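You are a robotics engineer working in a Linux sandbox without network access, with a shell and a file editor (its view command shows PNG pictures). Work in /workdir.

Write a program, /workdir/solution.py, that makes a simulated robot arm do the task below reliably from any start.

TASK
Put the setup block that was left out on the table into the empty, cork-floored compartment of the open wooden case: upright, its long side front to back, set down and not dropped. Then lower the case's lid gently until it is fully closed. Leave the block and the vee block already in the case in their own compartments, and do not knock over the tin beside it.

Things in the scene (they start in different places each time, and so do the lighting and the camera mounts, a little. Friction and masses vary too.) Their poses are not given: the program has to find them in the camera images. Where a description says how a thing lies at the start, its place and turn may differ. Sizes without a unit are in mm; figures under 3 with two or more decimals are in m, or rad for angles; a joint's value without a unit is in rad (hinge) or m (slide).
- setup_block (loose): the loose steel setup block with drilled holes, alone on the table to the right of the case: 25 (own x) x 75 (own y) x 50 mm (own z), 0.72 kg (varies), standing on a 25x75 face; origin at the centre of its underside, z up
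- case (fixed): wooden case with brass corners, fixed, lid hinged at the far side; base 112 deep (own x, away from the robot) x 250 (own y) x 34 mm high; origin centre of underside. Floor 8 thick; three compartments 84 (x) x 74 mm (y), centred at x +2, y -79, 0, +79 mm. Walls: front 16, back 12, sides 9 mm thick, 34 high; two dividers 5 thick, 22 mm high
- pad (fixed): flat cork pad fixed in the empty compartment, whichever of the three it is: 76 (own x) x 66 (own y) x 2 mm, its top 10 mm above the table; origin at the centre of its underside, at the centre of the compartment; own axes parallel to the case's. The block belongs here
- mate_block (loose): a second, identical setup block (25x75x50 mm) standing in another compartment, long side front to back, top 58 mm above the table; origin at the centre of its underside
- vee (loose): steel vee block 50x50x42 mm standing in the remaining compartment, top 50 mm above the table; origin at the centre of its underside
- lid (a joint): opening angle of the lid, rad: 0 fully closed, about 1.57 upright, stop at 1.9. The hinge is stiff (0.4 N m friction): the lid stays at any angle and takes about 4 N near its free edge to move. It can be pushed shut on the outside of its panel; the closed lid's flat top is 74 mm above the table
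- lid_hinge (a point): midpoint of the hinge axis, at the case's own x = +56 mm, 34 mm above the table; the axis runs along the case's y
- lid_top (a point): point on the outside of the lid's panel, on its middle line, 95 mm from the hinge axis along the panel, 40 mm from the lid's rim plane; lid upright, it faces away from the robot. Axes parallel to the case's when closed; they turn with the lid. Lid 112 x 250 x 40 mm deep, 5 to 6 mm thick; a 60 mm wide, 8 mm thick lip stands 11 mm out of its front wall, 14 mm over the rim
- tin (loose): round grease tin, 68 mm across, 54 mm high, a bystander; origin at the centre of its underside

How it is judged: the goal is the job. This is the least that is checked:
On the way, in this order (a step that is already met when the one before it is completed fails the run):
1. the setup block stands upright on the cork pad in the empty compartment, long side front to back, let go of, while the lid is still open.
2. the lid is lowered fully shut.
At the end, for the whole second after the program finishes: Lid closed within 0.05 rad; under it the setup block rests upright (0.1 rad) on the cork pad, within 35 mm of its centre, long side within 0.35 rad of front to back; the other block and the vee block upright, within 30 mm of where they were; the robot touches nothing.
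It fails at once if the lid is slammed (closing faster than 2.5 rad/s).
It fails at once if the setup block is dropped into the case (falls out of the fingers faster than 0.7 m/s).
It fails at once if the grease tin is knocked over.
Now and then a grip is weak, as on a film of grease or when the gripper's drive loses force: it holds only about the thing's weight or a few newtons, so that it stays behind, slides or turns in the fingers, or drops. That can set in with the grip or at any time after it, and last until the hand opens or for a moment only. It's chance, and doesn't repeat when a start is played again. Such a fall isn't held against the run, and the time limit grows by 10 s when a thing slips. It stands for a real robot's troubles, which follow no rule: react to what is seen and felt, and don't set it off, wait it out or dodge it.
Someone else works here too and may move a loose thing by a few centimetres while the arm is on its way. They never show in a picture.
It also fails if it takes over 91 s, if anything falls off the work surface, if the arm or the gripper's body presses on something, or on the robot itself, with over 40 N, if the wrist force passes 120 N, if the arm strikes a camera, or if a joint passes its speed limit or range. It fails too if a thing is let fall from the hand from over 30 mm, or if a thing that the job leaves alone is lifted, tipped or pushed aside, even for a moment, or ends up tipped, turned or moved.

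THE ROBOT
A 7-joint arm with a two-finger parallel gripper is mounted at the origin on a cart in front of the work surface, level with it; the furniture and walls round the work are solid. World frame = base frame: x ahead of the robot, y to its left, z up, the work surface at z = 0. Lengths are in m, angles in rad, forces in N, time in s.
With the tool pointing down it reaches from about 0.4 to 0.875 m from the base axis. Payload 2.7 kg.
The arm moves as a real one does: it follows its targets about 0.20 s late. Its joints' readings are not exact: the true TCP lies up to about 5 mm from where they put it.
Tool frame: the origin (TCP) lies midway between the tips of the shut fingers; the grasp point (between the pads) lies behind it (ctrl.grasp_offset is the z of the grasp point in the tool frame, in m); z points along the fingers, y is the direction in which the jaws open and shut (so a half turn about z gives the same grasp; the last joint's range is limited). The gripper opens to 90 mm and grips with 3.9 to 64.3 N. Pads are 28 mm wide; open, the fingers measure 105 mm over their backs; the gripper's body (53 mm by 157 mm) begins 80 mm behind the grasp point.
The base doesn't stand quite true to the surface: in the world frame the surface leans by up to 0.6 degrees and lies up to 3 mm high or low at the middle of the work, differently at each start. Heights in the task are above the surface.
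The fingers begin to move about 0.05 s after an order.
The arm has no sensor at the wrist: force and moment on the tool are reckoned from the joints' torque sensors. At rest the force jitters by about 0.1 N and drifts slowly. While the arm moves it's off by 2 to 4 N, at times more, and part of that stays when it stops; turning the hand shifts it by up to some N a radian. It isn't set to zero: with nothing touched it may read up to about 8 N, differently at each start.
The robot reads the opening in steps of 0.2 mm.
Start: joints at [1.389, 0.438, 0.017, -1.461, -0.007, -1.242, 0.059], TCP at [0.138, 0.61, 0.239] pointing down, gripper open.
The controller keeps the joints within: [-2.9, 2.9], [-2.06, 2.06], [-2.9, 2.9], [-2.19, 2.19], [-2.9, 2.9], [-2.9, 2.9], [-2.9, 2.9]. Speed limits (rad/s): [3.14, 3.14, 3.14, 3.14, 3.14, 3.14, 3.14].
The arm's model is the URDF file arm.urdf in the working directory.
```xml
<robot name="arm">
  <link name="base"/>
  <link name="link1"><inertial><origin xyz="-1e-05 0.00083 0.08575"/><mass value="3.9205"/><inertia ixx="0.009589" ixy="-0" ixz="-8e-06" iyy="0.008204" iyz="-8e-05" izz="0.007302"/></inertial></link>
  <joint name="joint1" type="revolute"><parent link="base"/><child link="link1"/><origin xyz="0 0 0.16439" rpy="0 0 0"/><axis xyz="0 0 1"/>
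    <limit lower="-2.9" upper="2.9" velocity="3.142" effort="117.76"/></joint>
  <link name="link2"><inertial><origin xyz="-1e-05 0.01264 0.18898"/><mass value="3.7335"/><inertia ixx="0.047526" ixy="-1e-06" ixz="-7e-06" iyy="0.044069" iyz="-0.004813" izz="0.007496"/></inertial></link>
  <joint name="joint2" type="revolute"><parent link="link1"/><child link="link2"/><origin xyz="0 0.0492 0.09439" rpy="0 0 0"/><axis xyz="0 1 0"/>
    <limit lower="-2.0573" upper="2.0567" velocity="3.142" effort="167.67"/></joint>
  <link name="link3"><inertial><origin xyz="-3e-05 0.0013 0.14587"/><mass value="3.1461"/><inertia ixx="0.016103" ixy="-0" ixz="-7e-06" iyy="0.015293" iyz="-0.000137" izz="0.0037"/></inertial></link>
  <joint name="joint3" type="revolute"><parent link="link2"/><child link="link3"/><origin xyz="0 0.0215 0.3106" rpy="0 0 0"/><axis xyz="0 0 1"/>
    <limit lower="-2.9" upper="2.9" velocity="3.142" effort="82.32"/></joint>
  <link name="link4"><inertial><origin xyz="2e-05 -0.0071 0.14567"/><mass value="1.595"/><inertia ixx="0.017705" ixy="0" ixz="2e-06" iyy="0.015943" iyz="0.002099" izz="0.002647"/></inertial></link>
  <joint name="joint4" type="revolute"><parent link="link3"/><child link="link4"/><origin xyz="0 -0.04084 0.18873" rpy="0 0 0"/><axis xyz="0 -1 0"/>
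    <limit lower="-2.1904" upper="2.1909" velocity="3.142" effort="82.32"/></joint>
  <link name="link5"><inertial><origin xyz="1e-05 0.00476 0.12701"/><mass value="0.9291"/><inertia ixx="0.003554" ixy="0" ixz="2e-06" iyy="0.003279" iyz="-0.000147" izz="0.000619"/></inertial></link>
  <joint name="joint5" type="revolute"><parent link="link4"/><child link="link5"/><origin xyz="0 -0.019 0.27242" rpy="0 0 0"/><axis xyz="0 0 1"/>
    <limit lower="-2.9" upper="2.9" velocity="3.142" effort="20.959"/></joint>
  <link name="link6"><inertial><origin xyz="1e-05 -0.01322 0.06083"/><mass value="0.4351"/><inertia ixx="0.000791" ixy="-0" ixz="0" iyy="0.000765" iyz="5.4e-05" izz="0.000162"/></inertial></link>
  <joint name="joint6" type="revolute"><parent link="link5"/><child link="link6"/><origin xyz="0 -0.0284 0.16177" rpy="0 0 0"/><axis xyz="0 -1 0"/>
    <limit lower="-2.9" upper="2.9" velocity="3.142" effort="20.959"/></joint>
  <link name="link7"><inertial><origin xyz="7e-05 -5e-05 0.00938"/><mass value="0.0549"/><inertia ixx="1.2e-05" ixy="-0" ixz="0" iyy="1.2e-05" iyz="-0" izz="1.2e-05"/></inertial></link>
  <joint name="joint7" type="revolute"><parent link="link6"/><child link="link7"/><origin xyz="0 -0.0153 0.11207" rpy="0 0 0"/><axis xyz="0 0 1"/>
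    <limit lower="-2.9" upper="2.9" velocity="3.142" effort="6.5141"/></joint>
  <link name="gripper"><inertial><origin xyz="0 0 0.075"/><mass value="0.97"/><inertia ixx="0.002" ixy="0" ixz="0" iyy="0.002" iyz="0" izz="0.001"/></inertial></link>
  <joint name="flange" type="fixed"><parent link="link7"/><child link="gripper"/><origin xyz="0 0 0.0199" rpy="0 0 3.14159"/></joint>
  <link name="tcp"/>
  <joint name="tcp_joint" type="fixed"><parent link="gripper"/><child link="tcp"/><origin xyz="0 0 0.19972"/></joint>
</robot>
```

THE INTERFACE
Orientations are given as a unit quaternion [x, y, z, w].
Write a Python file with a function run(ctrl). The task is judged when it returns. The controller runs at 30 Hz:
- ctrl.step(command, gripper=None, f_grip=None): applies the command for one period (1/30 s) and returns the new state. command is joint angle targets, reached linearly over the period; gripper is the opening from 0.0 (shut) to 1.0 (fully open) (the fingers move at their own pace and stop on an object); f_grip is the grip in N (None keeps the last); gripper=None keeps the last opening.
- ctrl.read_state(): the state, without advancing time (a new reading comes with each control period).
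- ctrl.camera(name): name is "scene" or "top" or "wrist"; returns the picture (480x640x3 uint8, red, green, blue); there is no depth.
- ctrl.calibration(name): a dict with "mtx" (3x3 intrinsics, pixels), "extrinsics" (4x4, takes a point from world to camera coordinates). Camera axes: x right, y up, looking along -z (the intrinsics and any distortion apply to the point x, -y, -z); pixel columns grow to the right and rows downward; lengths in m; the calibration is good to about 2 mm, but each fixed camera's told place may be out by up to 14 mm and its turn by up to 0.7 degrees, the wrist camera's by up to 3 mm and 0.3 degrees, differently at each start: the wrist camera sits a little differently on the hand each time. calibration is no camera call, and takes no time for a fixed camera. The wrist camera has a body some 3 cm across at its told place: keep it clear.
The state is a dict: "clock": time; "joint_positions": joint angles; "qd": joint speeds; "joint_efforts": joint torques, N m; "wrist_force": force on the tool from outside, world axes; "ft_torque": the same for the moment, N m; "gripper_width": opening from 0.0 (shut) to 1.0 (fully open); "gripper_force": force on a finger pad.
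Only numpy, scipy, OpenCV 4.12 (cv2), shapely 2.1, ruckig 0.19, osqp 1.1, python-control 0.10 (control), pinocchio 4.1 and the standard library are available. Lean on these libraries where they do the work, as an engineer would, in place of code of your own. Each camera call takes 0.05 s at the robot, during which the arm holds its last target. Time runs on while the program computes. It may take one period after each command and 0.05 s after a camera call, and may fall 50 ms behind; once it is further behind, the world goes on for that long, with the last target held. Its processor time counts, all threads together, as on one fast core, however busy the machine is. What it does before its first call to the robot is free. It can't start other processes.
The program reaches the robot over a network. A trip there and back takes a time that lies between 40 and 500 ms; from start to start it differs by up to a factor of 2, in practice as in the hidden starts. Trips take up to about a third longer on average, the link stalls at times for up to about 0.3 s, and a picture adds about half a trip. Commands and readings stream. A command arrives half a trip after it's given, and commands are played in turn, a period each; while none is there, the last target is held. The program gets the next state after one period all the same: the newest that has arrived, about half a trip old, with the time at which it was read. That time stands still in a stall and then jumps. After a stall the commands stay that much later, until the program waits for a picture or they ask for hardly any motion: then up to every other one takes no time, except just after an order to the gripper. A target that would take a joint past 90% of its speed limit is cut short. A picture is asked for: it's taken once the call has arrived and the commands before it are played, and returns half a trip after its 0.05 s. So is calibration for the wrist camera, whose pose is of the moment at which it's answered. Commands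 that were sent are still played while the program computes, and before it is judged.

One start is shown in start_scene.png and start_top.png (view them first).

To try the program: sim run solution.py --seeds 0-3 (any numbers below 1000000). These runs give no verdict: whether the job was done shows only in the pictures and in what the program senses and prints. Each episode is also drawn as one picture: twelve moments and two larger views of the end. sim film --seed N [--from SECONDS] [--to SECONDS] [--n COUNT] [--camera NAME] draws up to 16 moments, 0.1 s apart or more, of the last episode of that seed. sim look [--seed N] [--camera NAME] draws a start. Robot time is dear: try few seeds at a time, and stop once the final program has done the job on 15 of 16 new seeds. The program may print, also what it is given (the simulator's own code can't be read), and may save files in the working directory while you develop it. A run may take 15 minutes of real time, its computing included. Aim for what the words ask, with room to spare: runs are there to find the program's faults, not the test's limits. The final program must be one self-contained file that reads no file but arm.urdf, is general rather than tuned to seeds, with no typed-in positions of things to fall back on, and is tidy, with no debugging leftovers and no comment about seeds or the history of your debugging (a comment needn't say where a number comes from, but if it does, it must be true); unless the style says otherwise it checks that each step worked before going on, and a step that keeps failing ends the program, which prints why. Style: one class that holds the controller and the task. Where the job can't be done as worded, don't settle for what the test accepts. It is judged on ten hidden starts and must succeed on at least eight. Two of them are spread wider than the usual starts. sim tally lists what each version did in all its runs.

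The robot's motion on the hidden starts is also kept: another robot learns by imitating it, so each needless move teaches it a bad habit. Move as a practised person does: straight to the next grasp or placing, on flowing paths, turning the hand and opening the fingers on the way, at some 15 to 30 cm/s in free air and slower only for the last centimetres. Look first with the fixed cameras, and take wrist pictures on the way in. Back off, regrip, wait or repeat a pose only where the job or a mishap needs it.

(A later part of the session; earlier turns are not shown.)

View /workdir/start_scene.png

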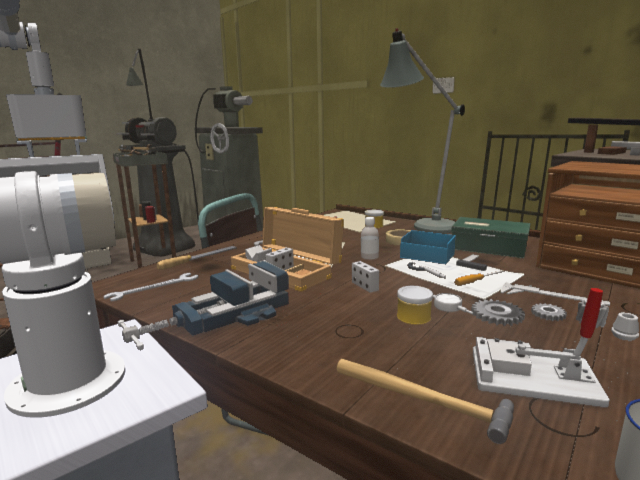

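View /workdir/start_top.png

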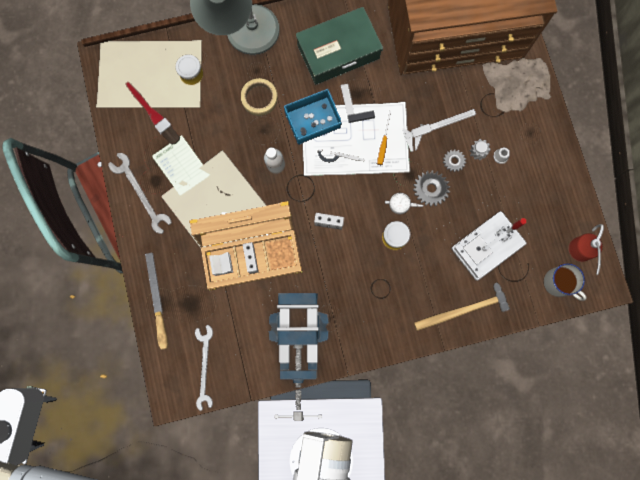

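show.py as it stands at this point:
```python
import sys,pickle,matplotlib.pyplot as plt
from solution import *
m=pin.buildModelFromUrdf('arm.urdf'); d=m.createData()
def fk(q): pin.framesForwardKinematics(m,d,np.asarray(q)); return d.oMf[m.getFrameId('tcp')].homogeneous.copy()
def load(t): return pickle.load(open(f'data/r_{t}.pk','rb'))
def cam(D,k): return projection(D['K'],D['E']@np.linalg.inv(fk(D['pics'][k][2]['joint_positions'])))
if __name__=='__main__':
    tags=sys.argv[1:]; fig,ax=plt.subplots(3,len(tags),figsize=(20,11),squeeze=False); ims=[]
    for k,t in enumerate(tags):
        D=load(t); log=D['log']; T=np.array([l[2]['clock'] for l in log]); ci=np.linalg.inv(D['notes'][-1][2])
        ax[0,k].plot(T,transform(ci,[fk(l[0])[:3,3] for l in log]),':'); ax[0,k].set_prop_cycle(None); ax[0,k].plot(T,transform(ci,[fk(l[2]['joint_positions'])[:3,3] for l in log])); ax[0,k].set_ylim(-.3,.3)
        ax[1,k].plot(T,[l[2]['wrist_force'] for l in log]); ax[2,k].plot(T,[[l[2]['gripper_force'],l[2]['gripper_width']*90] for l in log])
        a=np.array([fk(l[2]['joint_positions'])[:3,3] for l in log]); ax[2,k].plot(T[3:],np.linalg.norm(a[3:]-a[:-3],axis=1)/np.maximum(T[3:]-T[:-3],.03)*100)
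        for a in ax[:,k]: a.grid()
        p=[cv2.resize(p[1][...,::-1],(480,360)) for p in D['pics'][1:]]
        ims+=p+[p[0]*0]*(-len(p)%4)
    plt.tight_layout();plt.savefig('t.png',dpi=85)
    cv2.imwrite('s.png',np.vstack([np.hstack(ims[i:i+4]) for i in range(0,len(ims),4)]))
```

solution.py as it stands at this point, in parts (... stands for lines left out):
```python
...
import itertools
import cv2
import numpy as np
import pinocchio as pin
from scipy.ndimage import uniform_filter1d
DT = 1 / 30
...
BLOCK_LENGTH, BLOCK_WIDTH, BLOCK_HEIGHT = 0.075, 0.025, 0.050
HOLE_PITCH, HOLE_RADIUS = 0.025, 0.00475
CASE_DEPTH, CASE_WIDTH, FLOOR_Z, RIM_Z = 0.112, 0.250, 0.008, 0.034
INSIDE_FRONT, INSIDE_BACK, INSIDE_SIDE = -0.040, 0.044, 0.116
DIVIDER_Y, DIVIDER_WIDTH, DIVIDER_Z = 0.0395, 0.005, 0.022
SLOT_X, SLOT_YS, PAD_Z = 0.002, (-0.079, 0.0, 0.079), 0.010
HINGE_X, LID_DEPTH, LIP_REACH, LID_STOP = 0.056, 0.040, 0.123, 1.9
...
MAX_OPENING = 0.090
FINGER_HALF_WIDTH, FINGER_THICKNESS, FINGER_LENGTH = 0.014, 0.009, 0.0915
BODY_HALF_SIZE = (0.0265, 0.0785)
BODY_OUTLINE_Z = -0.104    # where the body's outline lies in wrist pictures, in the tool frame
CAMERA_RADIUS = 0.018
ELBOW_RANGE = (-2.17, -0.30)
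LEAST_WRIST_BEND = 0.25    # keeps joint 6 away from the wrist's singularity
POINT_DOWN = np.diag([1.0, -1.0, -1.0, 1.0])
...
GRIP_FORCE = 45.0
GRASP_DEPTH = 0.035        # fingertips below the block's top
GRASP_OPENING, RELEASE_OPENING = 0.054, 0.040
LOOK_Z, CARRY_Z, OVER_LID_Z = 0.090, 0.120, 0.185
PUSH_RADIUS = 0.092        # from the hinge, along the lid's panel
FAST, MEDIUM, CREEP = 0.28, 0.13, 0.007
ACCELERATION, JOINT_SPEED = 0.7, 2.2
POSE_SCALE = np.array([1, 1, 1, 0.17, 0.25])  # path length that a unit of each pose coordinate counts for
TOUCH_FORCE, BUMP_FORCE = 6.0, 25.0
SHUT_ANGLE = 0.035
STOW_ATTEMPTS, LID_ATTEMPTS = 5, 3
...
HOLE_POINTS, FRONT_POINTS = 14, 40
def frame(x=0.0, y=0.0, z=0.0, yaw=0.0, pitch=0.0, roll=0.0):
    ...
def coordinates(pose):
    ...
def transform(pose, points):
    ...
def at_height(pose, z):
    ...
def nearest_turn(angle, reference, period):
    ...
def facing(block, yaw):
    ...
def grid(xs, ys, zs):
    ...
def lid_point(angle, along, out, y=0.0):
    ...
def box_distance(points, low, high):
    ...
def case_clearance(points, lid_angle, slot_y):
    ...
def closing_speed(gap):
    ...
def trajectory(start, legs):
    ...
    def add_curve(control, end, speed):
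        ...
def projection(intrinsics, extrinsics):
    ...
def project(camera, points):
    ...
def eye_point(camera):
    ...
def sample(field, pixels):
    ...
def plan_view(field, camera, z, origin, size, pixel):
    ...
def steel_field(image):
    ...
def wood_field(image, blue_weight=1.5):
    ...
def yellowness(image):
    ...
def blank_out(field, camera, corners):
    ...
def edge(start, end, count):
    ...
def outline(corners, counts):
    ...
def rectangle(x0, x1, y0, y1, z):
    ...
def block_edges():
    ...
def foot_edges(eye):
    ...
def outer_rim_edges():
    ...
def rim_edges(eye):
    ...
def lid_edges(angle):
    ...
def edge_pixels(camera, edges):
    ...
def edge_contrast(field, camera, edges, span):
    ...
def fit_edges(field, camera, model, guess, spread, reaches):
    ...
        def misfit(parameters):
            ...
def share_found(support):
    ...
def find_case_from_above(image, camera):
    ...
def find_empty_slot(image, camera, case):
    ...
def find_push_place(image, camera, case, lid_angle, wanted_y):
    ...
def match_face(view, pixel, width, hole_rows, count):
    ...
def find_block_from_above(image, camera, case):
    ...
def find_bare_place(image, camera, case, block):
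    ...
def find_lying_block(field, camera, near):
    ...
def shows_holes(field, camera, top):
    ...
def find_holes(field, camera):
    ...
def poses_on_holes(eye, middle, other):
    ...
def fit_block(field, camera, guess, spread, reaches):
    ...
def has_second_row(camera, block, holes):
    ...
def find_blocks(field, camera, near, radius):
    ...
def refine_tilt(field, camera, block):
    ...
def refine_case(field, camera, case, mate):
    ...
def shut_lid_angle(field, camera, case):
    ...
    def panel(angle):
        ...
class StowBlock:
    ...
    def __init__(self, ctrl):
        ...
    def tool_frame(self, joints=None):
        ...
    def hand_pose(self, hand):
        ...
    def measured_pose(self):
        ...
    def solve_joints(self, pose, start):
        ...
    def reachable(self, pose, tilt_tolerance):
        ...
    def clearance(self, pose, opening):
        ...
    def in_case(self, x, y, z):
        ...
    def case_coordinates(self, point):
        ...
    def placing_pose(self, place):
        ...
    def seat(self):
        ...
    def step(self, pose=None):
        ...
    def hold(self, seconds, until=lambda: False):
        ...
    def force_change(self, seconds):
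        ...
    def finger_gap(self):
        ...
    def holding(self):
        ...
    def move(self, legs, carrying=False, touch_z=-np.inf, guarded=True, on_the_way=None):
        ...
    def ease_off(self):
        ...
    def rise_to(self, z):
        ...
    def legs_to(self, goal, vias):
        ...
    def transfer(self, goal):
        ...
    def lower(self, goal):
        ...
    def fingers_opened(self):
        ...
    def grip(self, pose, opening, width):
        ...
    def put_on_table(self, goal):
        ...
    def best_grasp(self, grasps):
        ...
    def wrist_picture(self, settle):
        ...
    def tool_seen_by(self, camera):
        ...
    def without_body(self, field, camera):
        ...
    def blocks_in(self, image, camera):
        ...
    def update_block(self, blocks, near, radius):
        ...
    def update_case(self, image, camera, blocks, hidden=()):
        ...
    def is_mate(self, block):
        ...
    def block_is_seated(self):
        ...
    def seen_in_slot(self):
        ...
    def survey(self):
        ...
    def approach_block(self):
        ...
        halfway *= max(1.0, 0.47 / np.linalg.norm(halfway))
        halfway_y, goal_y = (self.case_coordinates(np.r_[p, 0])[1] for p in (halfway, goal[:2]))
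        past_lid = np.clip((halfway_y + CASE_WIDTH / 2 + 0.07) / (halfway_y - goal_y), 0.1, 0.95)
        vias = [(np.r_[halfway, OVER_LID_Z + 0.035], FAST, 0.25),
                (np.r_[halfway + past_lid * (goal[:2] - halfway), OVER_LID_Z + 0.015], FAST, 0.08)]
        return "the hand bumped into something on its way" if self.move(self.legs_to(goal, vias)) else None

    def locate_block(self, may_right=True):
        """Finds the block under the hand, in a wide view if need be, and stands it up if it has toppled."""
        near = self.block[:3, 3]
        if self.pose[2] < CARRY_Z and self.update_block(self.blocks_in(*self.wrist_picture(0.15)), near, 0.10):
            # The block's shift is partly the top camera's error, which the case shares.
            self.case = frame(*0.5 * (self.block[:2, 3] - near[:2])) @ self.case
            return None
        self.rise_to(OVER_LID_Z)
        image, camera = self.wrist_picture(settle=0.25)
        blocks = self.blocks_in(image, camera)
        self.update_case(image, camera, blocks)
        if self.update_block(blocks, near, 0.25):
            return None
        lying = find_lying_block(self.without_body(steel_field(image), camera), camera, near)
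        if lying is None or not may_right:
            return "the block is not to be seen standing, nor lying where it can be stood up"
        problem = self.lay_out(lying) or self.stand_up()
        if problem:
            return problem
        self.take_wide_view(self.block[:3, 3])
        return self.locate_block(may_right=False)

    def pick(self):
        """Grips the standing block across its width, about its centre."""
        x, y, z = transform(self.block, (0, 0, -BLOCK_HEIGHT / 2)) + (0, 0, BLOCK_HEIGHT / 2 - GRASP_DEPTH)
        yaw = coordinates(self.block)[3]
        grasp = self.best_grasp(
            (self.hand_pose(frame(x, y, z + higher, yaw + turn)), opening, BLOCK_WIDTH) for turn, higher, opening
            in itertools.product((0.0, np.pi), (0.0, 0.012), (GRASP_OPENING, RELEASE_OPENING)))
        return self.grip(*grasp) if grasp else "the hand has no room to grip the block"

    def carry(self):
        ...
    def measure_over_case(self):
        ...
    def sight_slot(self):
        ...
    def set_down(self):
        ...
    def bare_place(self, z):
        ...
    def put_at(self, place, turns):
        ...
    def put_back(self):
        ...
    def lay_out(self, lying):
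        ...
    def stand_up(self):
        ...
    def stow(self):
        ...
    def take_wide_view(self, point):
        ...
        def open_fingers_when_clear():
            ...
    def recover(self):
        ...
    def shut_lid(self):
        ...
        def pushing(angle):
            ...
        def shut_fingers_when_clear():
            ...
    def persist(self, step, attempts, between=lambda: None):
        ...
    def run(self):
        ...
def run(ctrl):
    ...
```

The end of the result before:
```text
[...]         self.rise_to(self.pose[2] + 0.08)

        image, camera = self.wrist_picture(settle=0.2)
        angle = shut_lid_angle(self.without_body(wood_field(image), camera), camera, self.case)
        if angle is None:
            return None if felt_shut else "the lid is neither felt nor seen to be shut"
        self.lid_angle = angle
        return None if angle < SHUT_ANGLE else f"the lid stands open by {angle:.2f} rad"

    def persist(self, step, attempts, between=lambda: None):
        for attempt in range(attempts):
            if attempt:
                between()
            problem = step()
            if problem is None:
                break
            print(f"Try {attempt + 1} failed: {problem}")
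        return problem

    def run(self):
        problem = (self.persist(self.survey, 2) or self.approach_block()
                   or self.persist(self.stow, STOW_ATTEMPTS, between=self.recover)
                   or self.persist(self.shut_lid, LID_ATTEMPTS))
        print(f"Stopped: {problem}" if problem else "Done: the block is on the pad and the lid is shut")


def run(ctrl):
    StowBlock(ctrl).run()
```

```bash
cd /workdir; cat > t14.py <<'E'
from show import *
import solution as S, glob,sys
np.set_printoptions(precision=1,suppress=True,linewidth=260)
fe=S.fit_edges; last={}
def spy(*a):
    p,s=fe(*a); last['s']=s; last['p']=p; return p,s
S.fit_edges=spy
for fn in sorted(glob.glob('data/r_*.pk')):
    D=pickle.load(open(fn,'rb')); st=D['pics'][1][2]; im=D['pics'][1][1]; T=fk(st['joint_positions']-.13*st['qd']); c=projection(D['K'],D['E']@np.linalg.inv(T))
    f=wood_field(im,1.0); blank_out(f,c,transform(T,grid((-.0265,.0265),(-.0785,.0785),(-.104,-.134))))
    y=transform(np.linalg.inv(D['notes'][-1][2]),T[:3,3])[:2]
    case=refine_case(f,c,D['notes'][0][2],None); s=last['s']
    if y[1]>-.33 or case is not None: print(fn[7:12],y*1e3,case is not None,(last['p']-coordinates(D['notes'][-1][2])[:4])*1e3,np.nansum(s[:40]),np.nansum(s),np.isfinite(s).sum(),len(s))
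E
python t14.py
```

```text
49191 [  80.2 -295.5] False [ 22.4 -33.7   4.8   2.7] 0.0 0.0 16 148
51646 [  81.1 -223.9] False [-1.7 -4.  -1.4  2.6] 4.0 33.0 36 148
53429 [  51.4 -185.5] True [-0.8 -1.1 -3.6  5.3] 15.0 60.0 61 148
54201 [ -63.  -275.5] False [ 0.2 -2.9  1.5  0.5] 7.0 28.0 28 148
55402 [ -98.9 -145.4] False [  0.1 -13.3   4.1  -6.5] 14.0 26.0 42 108
55913 [ 115.6 -283.8] False [ 35.9 -13.6   5.7  -7. ] 0.0 8.0 11 148
56257 [ -35.7 -293.6] False [ -7.5 -15.7   0.3   2.1] 7.0 21.0 23 148
57483 [  50.8 -316. ] False [ 51.8 -13.4   3.6 -19.4] 0.0 3.0 10 148
58513 [ -51.6 -319.4] False [ 14.9  -7.2   1.8 -16.8] 0.0 4.0 7 148
```

```bash
cd /workdir; python - <<'E'
exec(open('ed.py').read())
between("    def locate_block","        self.rise_to(OVER_LID_Z)",'''    def look_closely(self):
        """Corrects the top camera's estimates from just above the block; tells whether the block was seen."""
        expected = self.block[:3, 3]
        image, camera = self.wrist_picture(settle=0.15)
        if not self.update_block(self.blocks_in(image, camera), expected, 0.10):
            return False
        beside_case = self.case_coordinates(expected)[1] > -CASE_WIDTH
        if not (beside_case and self.update_case(image, camera, blocks=[])):
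            # The block's shift is partly the top camera's error, which the case shares.
            self.case = frame(*0.5 * (self.block[:2, 3] - expected[:2])) @ self.case
        return True

    def locate_block(self, may_right=True):
        """Finds the block under the hand, in a wide view if need be, and stands it up if it has toppled."""
        near = self.block[:3, 3]
        if self.pose[2] < CARRY_Z and self.look_closely():
            return None
''')
between('''        """Grips the standing block across''','''        return self.grip(*grasp) if grasp''','''        """Grips the standing block across its width, about its centre; the hand leans only to clear the lid."""
        x, y, z = transform(self.block, (0, 0, -BLOCK_HEIGHT / 2)) + (0, 0, BLOCK_HEIGHT / 2 - GRASP_DEPTH)
        yaw = coordinates(self.block)[3]
        choices = itertools.product((0.0, -0.35, 0.35), (0.0, np.pi), (0.0, 0.012), (GRASP_OPENING, RELEASE_OPENING))
        grasp = self.best_grasp((self.hand_pose(frame(x, y, z + higher, yaw + turn, lean)), opening, BLOCK_WIDTH)
                                for lean, turn, higher, opening in choices)
''')
save()
E
python -m pyflakes solution.py; awk 'length>120' solution.py; sim run solution.py --seeds 200-207
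```

```text
seed 200: ran (20.72 s, 0.07 s of it while the program computed)
  peaks (forces smoothed over 0.04 s; joint_speed as a share of its limit): {'wrist_N': 26.69, 'joint_speed': 0.37}
  printed:
    Done: the block is on the pad and the lid is shut
seed 201: ran (21.58 s, 0.28 s of it while the program computed)
  peaks (forces smoothed over 0.04 s; joint_speed as a share of its limit): {'wrist_N': 33.25, 'joint_speed': 0.26}
  printed:
    Done: the block is on the pad and the lid is shut
seed 202: ran (21.31 s, 0.12 s of it while the program computed)
  peaks (forces smoothed over 0.04 s; joint_speed as a share of its limit): {'wrist_N': 27.51, 'joint_speed': 0.27}
  printed:
    Done: the block is on the pad and the lid is shut
seed 203: ran (20.84 s, 0.18 s of it while the program computed)
  peaks (forces smoothed over 0.04 s; joint_speed as a share of its limit): {'wrist_N': 39.81, 'joint_speed': 0.25}; upsets: ['setup_block was moved 23 mm at 4.5 s']
  printed:
    Done: the block is on the pad and the lid is shut
seed 204: ran (21.17 s, 0.12 s of it while the program computed)
  peaks (forces smoothed over 0.04 s; joint_speed as a share of its limit): {'wrist_N': 21.15, 'joint_speed': 0.42}
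  printed:
    Done: the block is on the pad and the lid is shut
seed 205: ran (20.42 s, 0.17 s of it while the program computed)
  peaks (forces smoothed over 0.04 s; joint_speed as a share of its limit): {'wrist_N': 21.96, 'joint_speed': 0.24}; upsets: ['setup_block was moved 21 mm at 4.0 s']
  printed:
    Done: the block is on the pad and the lid is shut
seed 206: ran (21.6 s, 0.17 s of it while the program computed)
  peaks (forces smoothed over 0.04 s; joint_speed as a share of its limit): {'wrist_N': 28.76, 'joint_speed': 0.43}; upsets: ['setup_block was moved 22 mm at 4.4 s']
  printed:
    Done: the block is on the pad and the lid is shut
seed 207: ran (22.12 s, 0.14 s of it while the program computed)
  peaks (forces smoothed over 0.04 s; joint_speed as a share of its limit): {'wrist_N': 26.34, 'joint_speed': 0.21}; upsets: ['setup_block was moved 16 mm at 4.2 s']
  printed:
    Done: the block is on the pad and the lid is shut
seed 200 drawn, picture: /workdir/pics/film_45_200.png
seed 201 drawn, picture: /workdir/pics/film_45_201.png
seed 202 drawn, picture: /workdir/pics/film_45_202.png
seed 203 drawn, picture: /workdir/pics/film_45_203.png
seed 204 drawn, picture: /workdir/pics/film_45_204.png
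seed 205 drawn, picture: /workdir/pics/film_45_205.png
seed 206 drawn, picture: /workdir/pics/film_45_206.png
seed 207 drawn, picture: /workdir/pics/film_45_207.png
8 run
```

```bash
cd /workdir; sim run solution.py --seeds 208-215 | grep -v drawn; for s in $(seq 200 215); do p=$(sim film --seed $s --from 13.5 --to 16.5 --n 4 --camera wrist | cut -d' ' -f2); cp $p data/f_$s.png; done
python - <<'E'
import cv2,glob,numpy as np
e=[cv2.resize(cv2.imread(sorted(glob.glob(f'pics/film_*_{s}.png'))[-1])[675:],(480,180),interpolation=cv2.INTER_AREA) for s in range(200,216)]
cv2.imwrite('s.png',np.vstack([np.hstack(e[i:i+4]) for i in range(0,16,4)]))
f=[cv2.imread(f'data/f_{s}.png') for s in range(200,216)]; print(f[0].shape)
f=[cv2.resize(x,(960,int(960*x.shape[0]/x.shape[1])),interpolation=cv2.INTER_AREA) for x in f]
cv2.imwrite('t.png',np.vstack([np.hstack(f[i:i+2]) for i in range(0,16,2)]))
E
```

View /workdir/s.png

View /workdir/t.png

```text
seed 208: ran (21.83 s, 0.15 s of it while the program computed)
  peaks (forces smoothed over 0.04 s; joint_speed as a share of its limit): {'wrist_N': 26.57, 'joint_speed': 0.22}
  printed:
    Done: the block is on the pad and the lid is shut
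seed 209: ran (20.94 s, 0.12 s of it while the program computed)
  peaks (forces smoothed over 0.04 s; joint_speed as a share of its limit): {'wrist_N': 27.13, 'joint_speed': 0.22}
  printed:
    Done: the block is on the pad and the lid is shut
seed 210: ran (22.02 s, 0.21 s of it while the program computed)
  peaks (forces smoothed over 0.04 s; joint_speed as a share of its limit): {'wrist_N': 25.21, 'joint_speed': 0.38}; upsets: ['setup_block was moved 23 mm at 4.3 s']
  printed:
    Done: the block is on the pad and the lid is shut
seed 211: ran (20.58 s, 0.12 s of it while the program computed)
  peaks (forces smoothed over 0.04 s; joint_speed as a share of its limit): {'wrist_N': 21.29, 'joint_speed': 0.37}; upsets: ['setup_block was moved 22 mm at 4.0 s']
  printed:
    Done: the block is on the pad and the lid is shut
seed 212: ran (22.05 s, 0.15 s of it while the program computed)
  peaks (forces smoothed over 0.04 s; joint_speed as a share of its limit): {'wrist_N': 40.87, 'joint_speed': 0.33}
  printed:
    Done: the block is on the pad and the lid is shut
seed 213: ran (20.46 s, 0.12 s of it while the program computed)
  peaks (forces smoothed over 0.04 s; joint_speed as a share of its limit): {'wrist_N': 26.46, 'joint_speed': 0.43}
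  printed:
    Done: the block is on the pad and the lid is shut
seed 214: ran (20.87 s, 0.17 s of it while the program computed)
  peaks (forces smoothed over 0.04 s; joint_speed as a share of its limit): {'wrist_N': 33.13, 'joint_speed': 0.43}; upsets: ['setup_block was moved 24 mm at 3.9 s']
  printed:
    Done: the block is on the pad and the lid is shut
seed 215: ran (20.62 s, 0.15 s of it while the program computed)
  peaks (forces smoothed over 0.04 s; joint_speed as a share of its limit): {'wrist_N': 38.65, 'joint_speed': 0.22}; upsets: ['setup_block was moved 25 mm at 3.8 s']
  printed:
    Done: the block is on the pad and the lid is shut
8 run
(900, 1200, 3)
```

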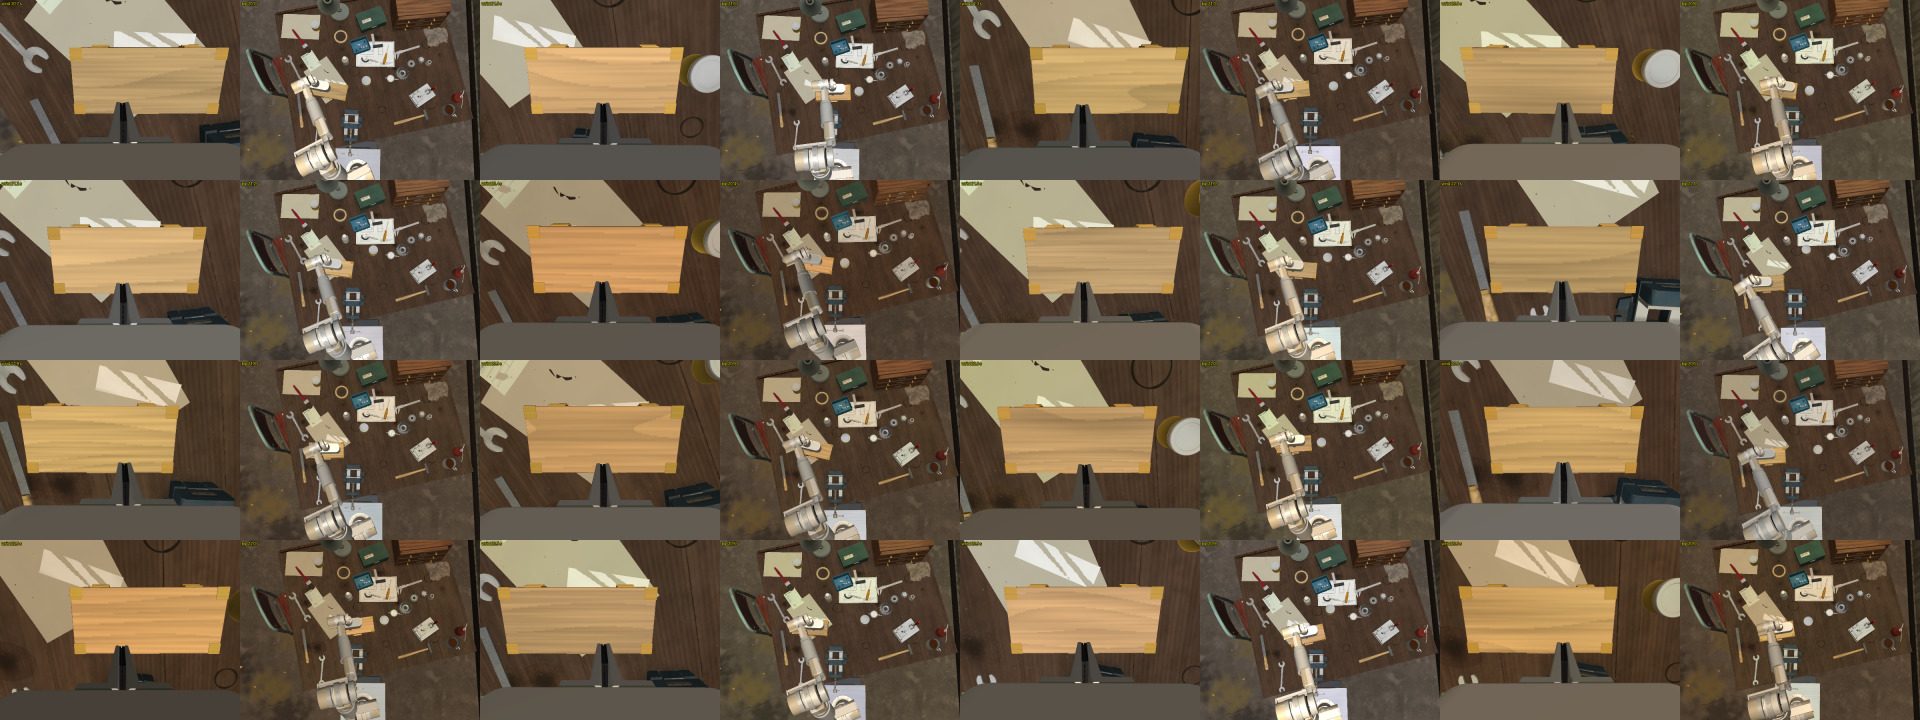

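```text
read_image /workdir/t.png failed: ret.returncode=1, ret.stderr=b'convert: the picture is 1920x5760 pixels; each side may be at most 4096\n'
```

```bash
cd /workdir; python - <<'E'
import cv2,numpy as np
f=[cv2.resize(cv2.imread(f'data/f_{s}.png'),(480,360),interpolation=cv2.INTER_AREA) for s in range(200,216)]
cv2.imwrite('t.png',np.vstack([np.hstack(f[i:i+4]) for i in range(0,16,4)]))
E
sim tally | tail -12; grep -n "print\|seed" solution.py; sed -n 1,60p solution.py
```

View /workdir/t.png

```text
version 1, probe.py: 2 runs, on seeds 0-1; peak wrist force 0 N, highest fall 0 mm, largest shift of a thing to be left alone 0 mm
version 2, v0.py: 3 runs, on seeds 0-2; peak wrist force 51 N, highest fall 0 mm, largest shift of a thing to be left alone 0 mm
version 3, dev.py: 3 runs, on seeds 0-2; peak wrist force 21 N, highest fall 0 mm, largest shift of a thing to be left alone 0 mm
version 4, dev.py: 4 runs, on seeds 2-5; peak wrist force 40 N, highest fall 0 mm, largest shift of a thing to be left alone 0 mm
version 5, dev.py: 6 runs, on seeds 4-9; peak wrist force 38 N, highest fall 0 mm, largest shift of a thing to be left alone 0 mm
version 6, dev.py: 3 runs, on seeds 9-11; peak wrist force 44 N, highest fall 19 mm, largest shift of a thing to be left alone 0 mm
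version 7, dev.py: 4 runs, on seeds 11-14; peak wrist force 122 N, highest fall 25 mm, largest shift of a thing to be left alone 0 mm
version 8, dev.py: 2 runs, on seeds 11,14; peak wrist force 23 N, highest fall 34 mm, largest shift of a thing to be left alone 0 mm
version 9, dev.py: 5 runs, on seeds 15-19; peak wrist force 31 N, highest fall 1 mm, largest shift of a thing to be left alone 0 mm
version 10, dev.py: 5 runs, on seeds 65,94,105,109,112; peak wrist force 35 N, highest fall 0 mm, largest shift of a thing to be left alone 0 mm
version 11, solution.py as it stands: 16 runs, on seeds 200-215; peak wrist force 41 N, highest fall 0 mm, largest shift of a thing to be left alone 0 mm
1088:            print(f"Try {attempt + 1} failed: {problem}")
1095:        print(f"Stopped: {problem}" if problem else "Done: the block is on the pad and the lid is shut")
"""Put the setup block into the empty compartment of its case, then shut the lid.

Frames (m, rad):
  case   origin at the centre of the underside, x towards the hinge, z up
  block  origin at the centre of the top face, x along the long side, z up
A hand pose is (x, y, z, yaw, pitch) of the TCP; at pitch 0 the fingers point down.
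"""
import itertools

import cv2
import numpy as np
import pinocchio as pin
from scipy.ndimage import uniform_filter1d

DT = 1 / 30

# The things
BLOCK_LENGTH, BLOCK_WIDTH, BLOCK_HEIGHT = 0.075, 0.025, 0.050
HOLE_PITCH, HOLE_RADIUS = 0.025, 0.00475
CASE_DEPTH, CASE_WIDTH, FLOOR_Z, RIM_Z = 0.112, 0.250, 0.008, 0.034
INSIDE_FRONT, INSIDE_BACK, INSIDE_SIDE = -0.040, 0.044, 0.116
DIVIDER_Y, DIVIDER_WIDTH, DIVIDER_Z = 0.0395, 0.005, 0.022
SLOT_X, SLOT_YS, PAD_Z = 0.002, (-0.079, 0.0, 0.079), 0.010
HINGE_X, LID_DEPTH, LIP_REACH, LID_STOP = 0.056, 0.040, 0.123, 1.9

# The hand
MAX_OPENING = 0.090
FINGER_HALF_WIDTH, FINGER_THICKNESS, FINGER_LENGTH = 0.014, 0.009, 0.0915
BODY_HALF_SIZE = (0.0265, 0.0785)
BODY_OUTLINE_Z = -0.104    # where the body's outline lies in wrist pictures, in the tool frame
CAMERA_RADIUS = 0.018
ELBOW_RANGE = (-2.17, -0.30)
LEAST_WRIST_BEND = 0.25    # keeps joint 6 away from the wrist's singularity
POINT_DOWN = np.diag([1.0, -1.0, -1.0, 1.0])

# How the job is done
GRIP_FORCE = 45.0
GRASP_DEPTH = 0.035        # fingertips below the block's top
GRASP_OPENING, RELEASE_OPENING = 0.054, 0.040
LOOK_Z, CARRY_Z, OVER_LID_Z = 0.090, 0.120, 0.185
PUSH_RADIUS = 0.092        # from the hinge, along the lid's panel
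FAST, MEDIUM, CREEP = 0.28, 0.13, 0.007
ACCELERATION, JOINT_SPEED = 0.7, 2.2
POSE_SCALE = np.array([1, 1, 1, 0.17, 0.25])  # path length that a unit of each pose coordinate counts for
TOUCH_FORCE, BUMP_FORCE = 6.0, 25.0
SHUT_ANGLE = 0.035
STOW_ATTEMPTS, LID_ATTEMPTS = 5, 3

# Edge points round each hole of a block and along the front of the case
HOLE_POINTS, FRONT_POINTS = 14, 40


# ---------------------------------------------------------------- geometry

def frame(x=0.0, y=0.0, z=0.0, yaw=0.0, pitch=0.0, roll=0.0):
    pose = np.eye(4)
    pose[:3, :3] = pin.rpy.rpyToMatrix(float(roll), float(pitch), float(yaw))
    pose[:3, 3] = x, y, z
    return pose
```

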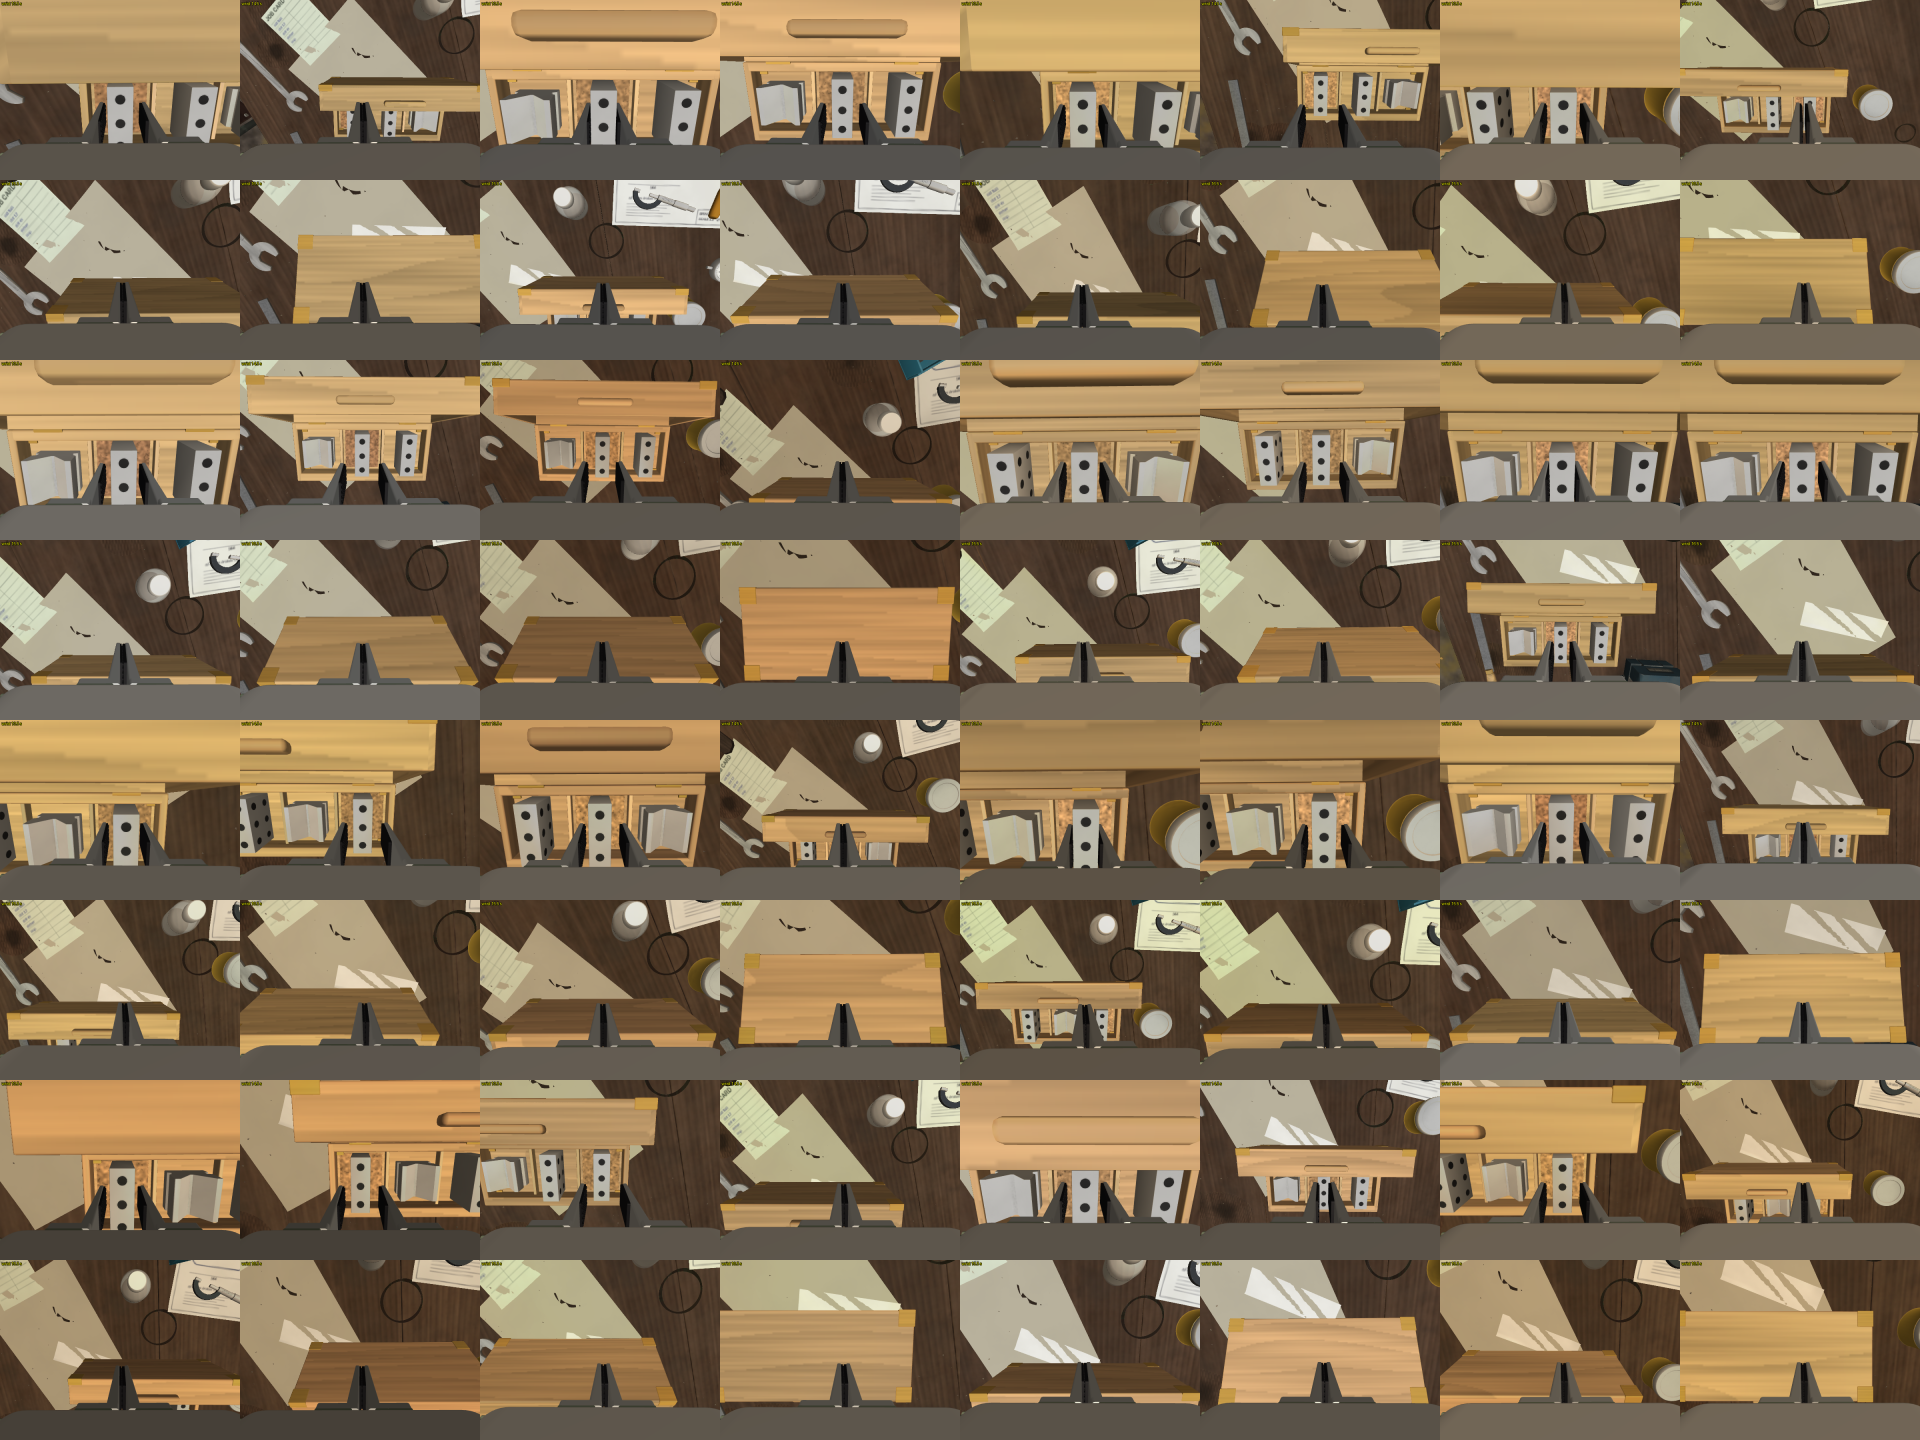

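```bash
cd /workdir; sed -i 's/WHEN=.*/WHEN=[45]/' drop.txt; python mkdev.py drop.txt; sim run dev.py --seeds 14 | cut -c1-150; sim tally | tail -2
```

```text
seed 14: ran (46.76 s, 0.3 s of it while the program computed)
  peaks (forces smoothed over 0.04 s; joint_speed as a share of its limit): {'wrist_N': 24.05, 'joint_speed': 0.53}
  printed:
    0.0 survey: None | blk [ 0.0825 -0.2975  0.05    1.5708 -0.      0.    ]
    drop at 45
    4.3 approach_block: None | blk [ 0.0825 -0.2975  0.05    1.5708 -0.      0.    ]
    4.7 locate_block: None | blk [ 0.0813 -0.3078  0.0458  1.5352  0.0024  0.0213]
    6.3 pick: None | blk [ 0.0813 -0.3078  0.0458  1.5352  0.0024  0.0213]
    8.3 carry: the block slid out of the fingers | blk [ 0.0813 -0.3078  0.0458  1.5352  0.0024  0.0213]
    Try 1 failed: the block slid out of the fingers
    9.4 recover: None | blk [-0.0071 -0.1679  0.05   -0.1865  0.      0.    ]
    17.7 lay_out: None | blk [-0.0525 -0.3025  0.0275 -0.4632  0.      0.    ]
    27.5 stand_up: None | blk [-0.0521 -0.3027  0.0521  2.6776 -0.      0.    ]
    29.8 locate_block: None | blk [-0.0532 -0.304   0.0524 -0.4581  0.0179  0.0273]
    29.8 locate_block: None | blk [-0.0532 -0.304   0.0524 -0.4581  0.0179  0.0273]
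    33.0 pick: None | blk [-0.0532 -0.304   0.0524 -0.4581  0.0179  0.0273]
    35.4 carry: None | blk [-0.0532 -0.304   0.0524 -0.4581  0.0179  0.0273]
    35.9 sight_slot: None | blk [-0.0156  0.0661  0.1544 -0.0057  0.0003  0.0021]
    39.0 set_down: None | blk [ 0.002   0.0792  0.0594 -0.0005  0.0192 -0.0006]
    45.4 shut_lid: None | angle -0.009
    Done: the block is on the pad and the lid is shut
    tag 49191 case [ 0.4966  0.1675 -0.0047  0.1853] lid -0.008798805244242454 slot 0.079 push 0.04000000000000001
seed 14 drawn, picture: /workdir/pics/film_54_14.png
1 run
version 11, solution.py as it stands: 16 runs, on seeds 200-215; peak wrist force 41 N, highest fall 0 mm, largest shift of a thing to be left alone 0 mm
version 12, dev.py: 1 runs, on seeds 14; peak wrist force 24 N, highest fall 29 mm, largest shift of a thing to be left alone 0 mm
```

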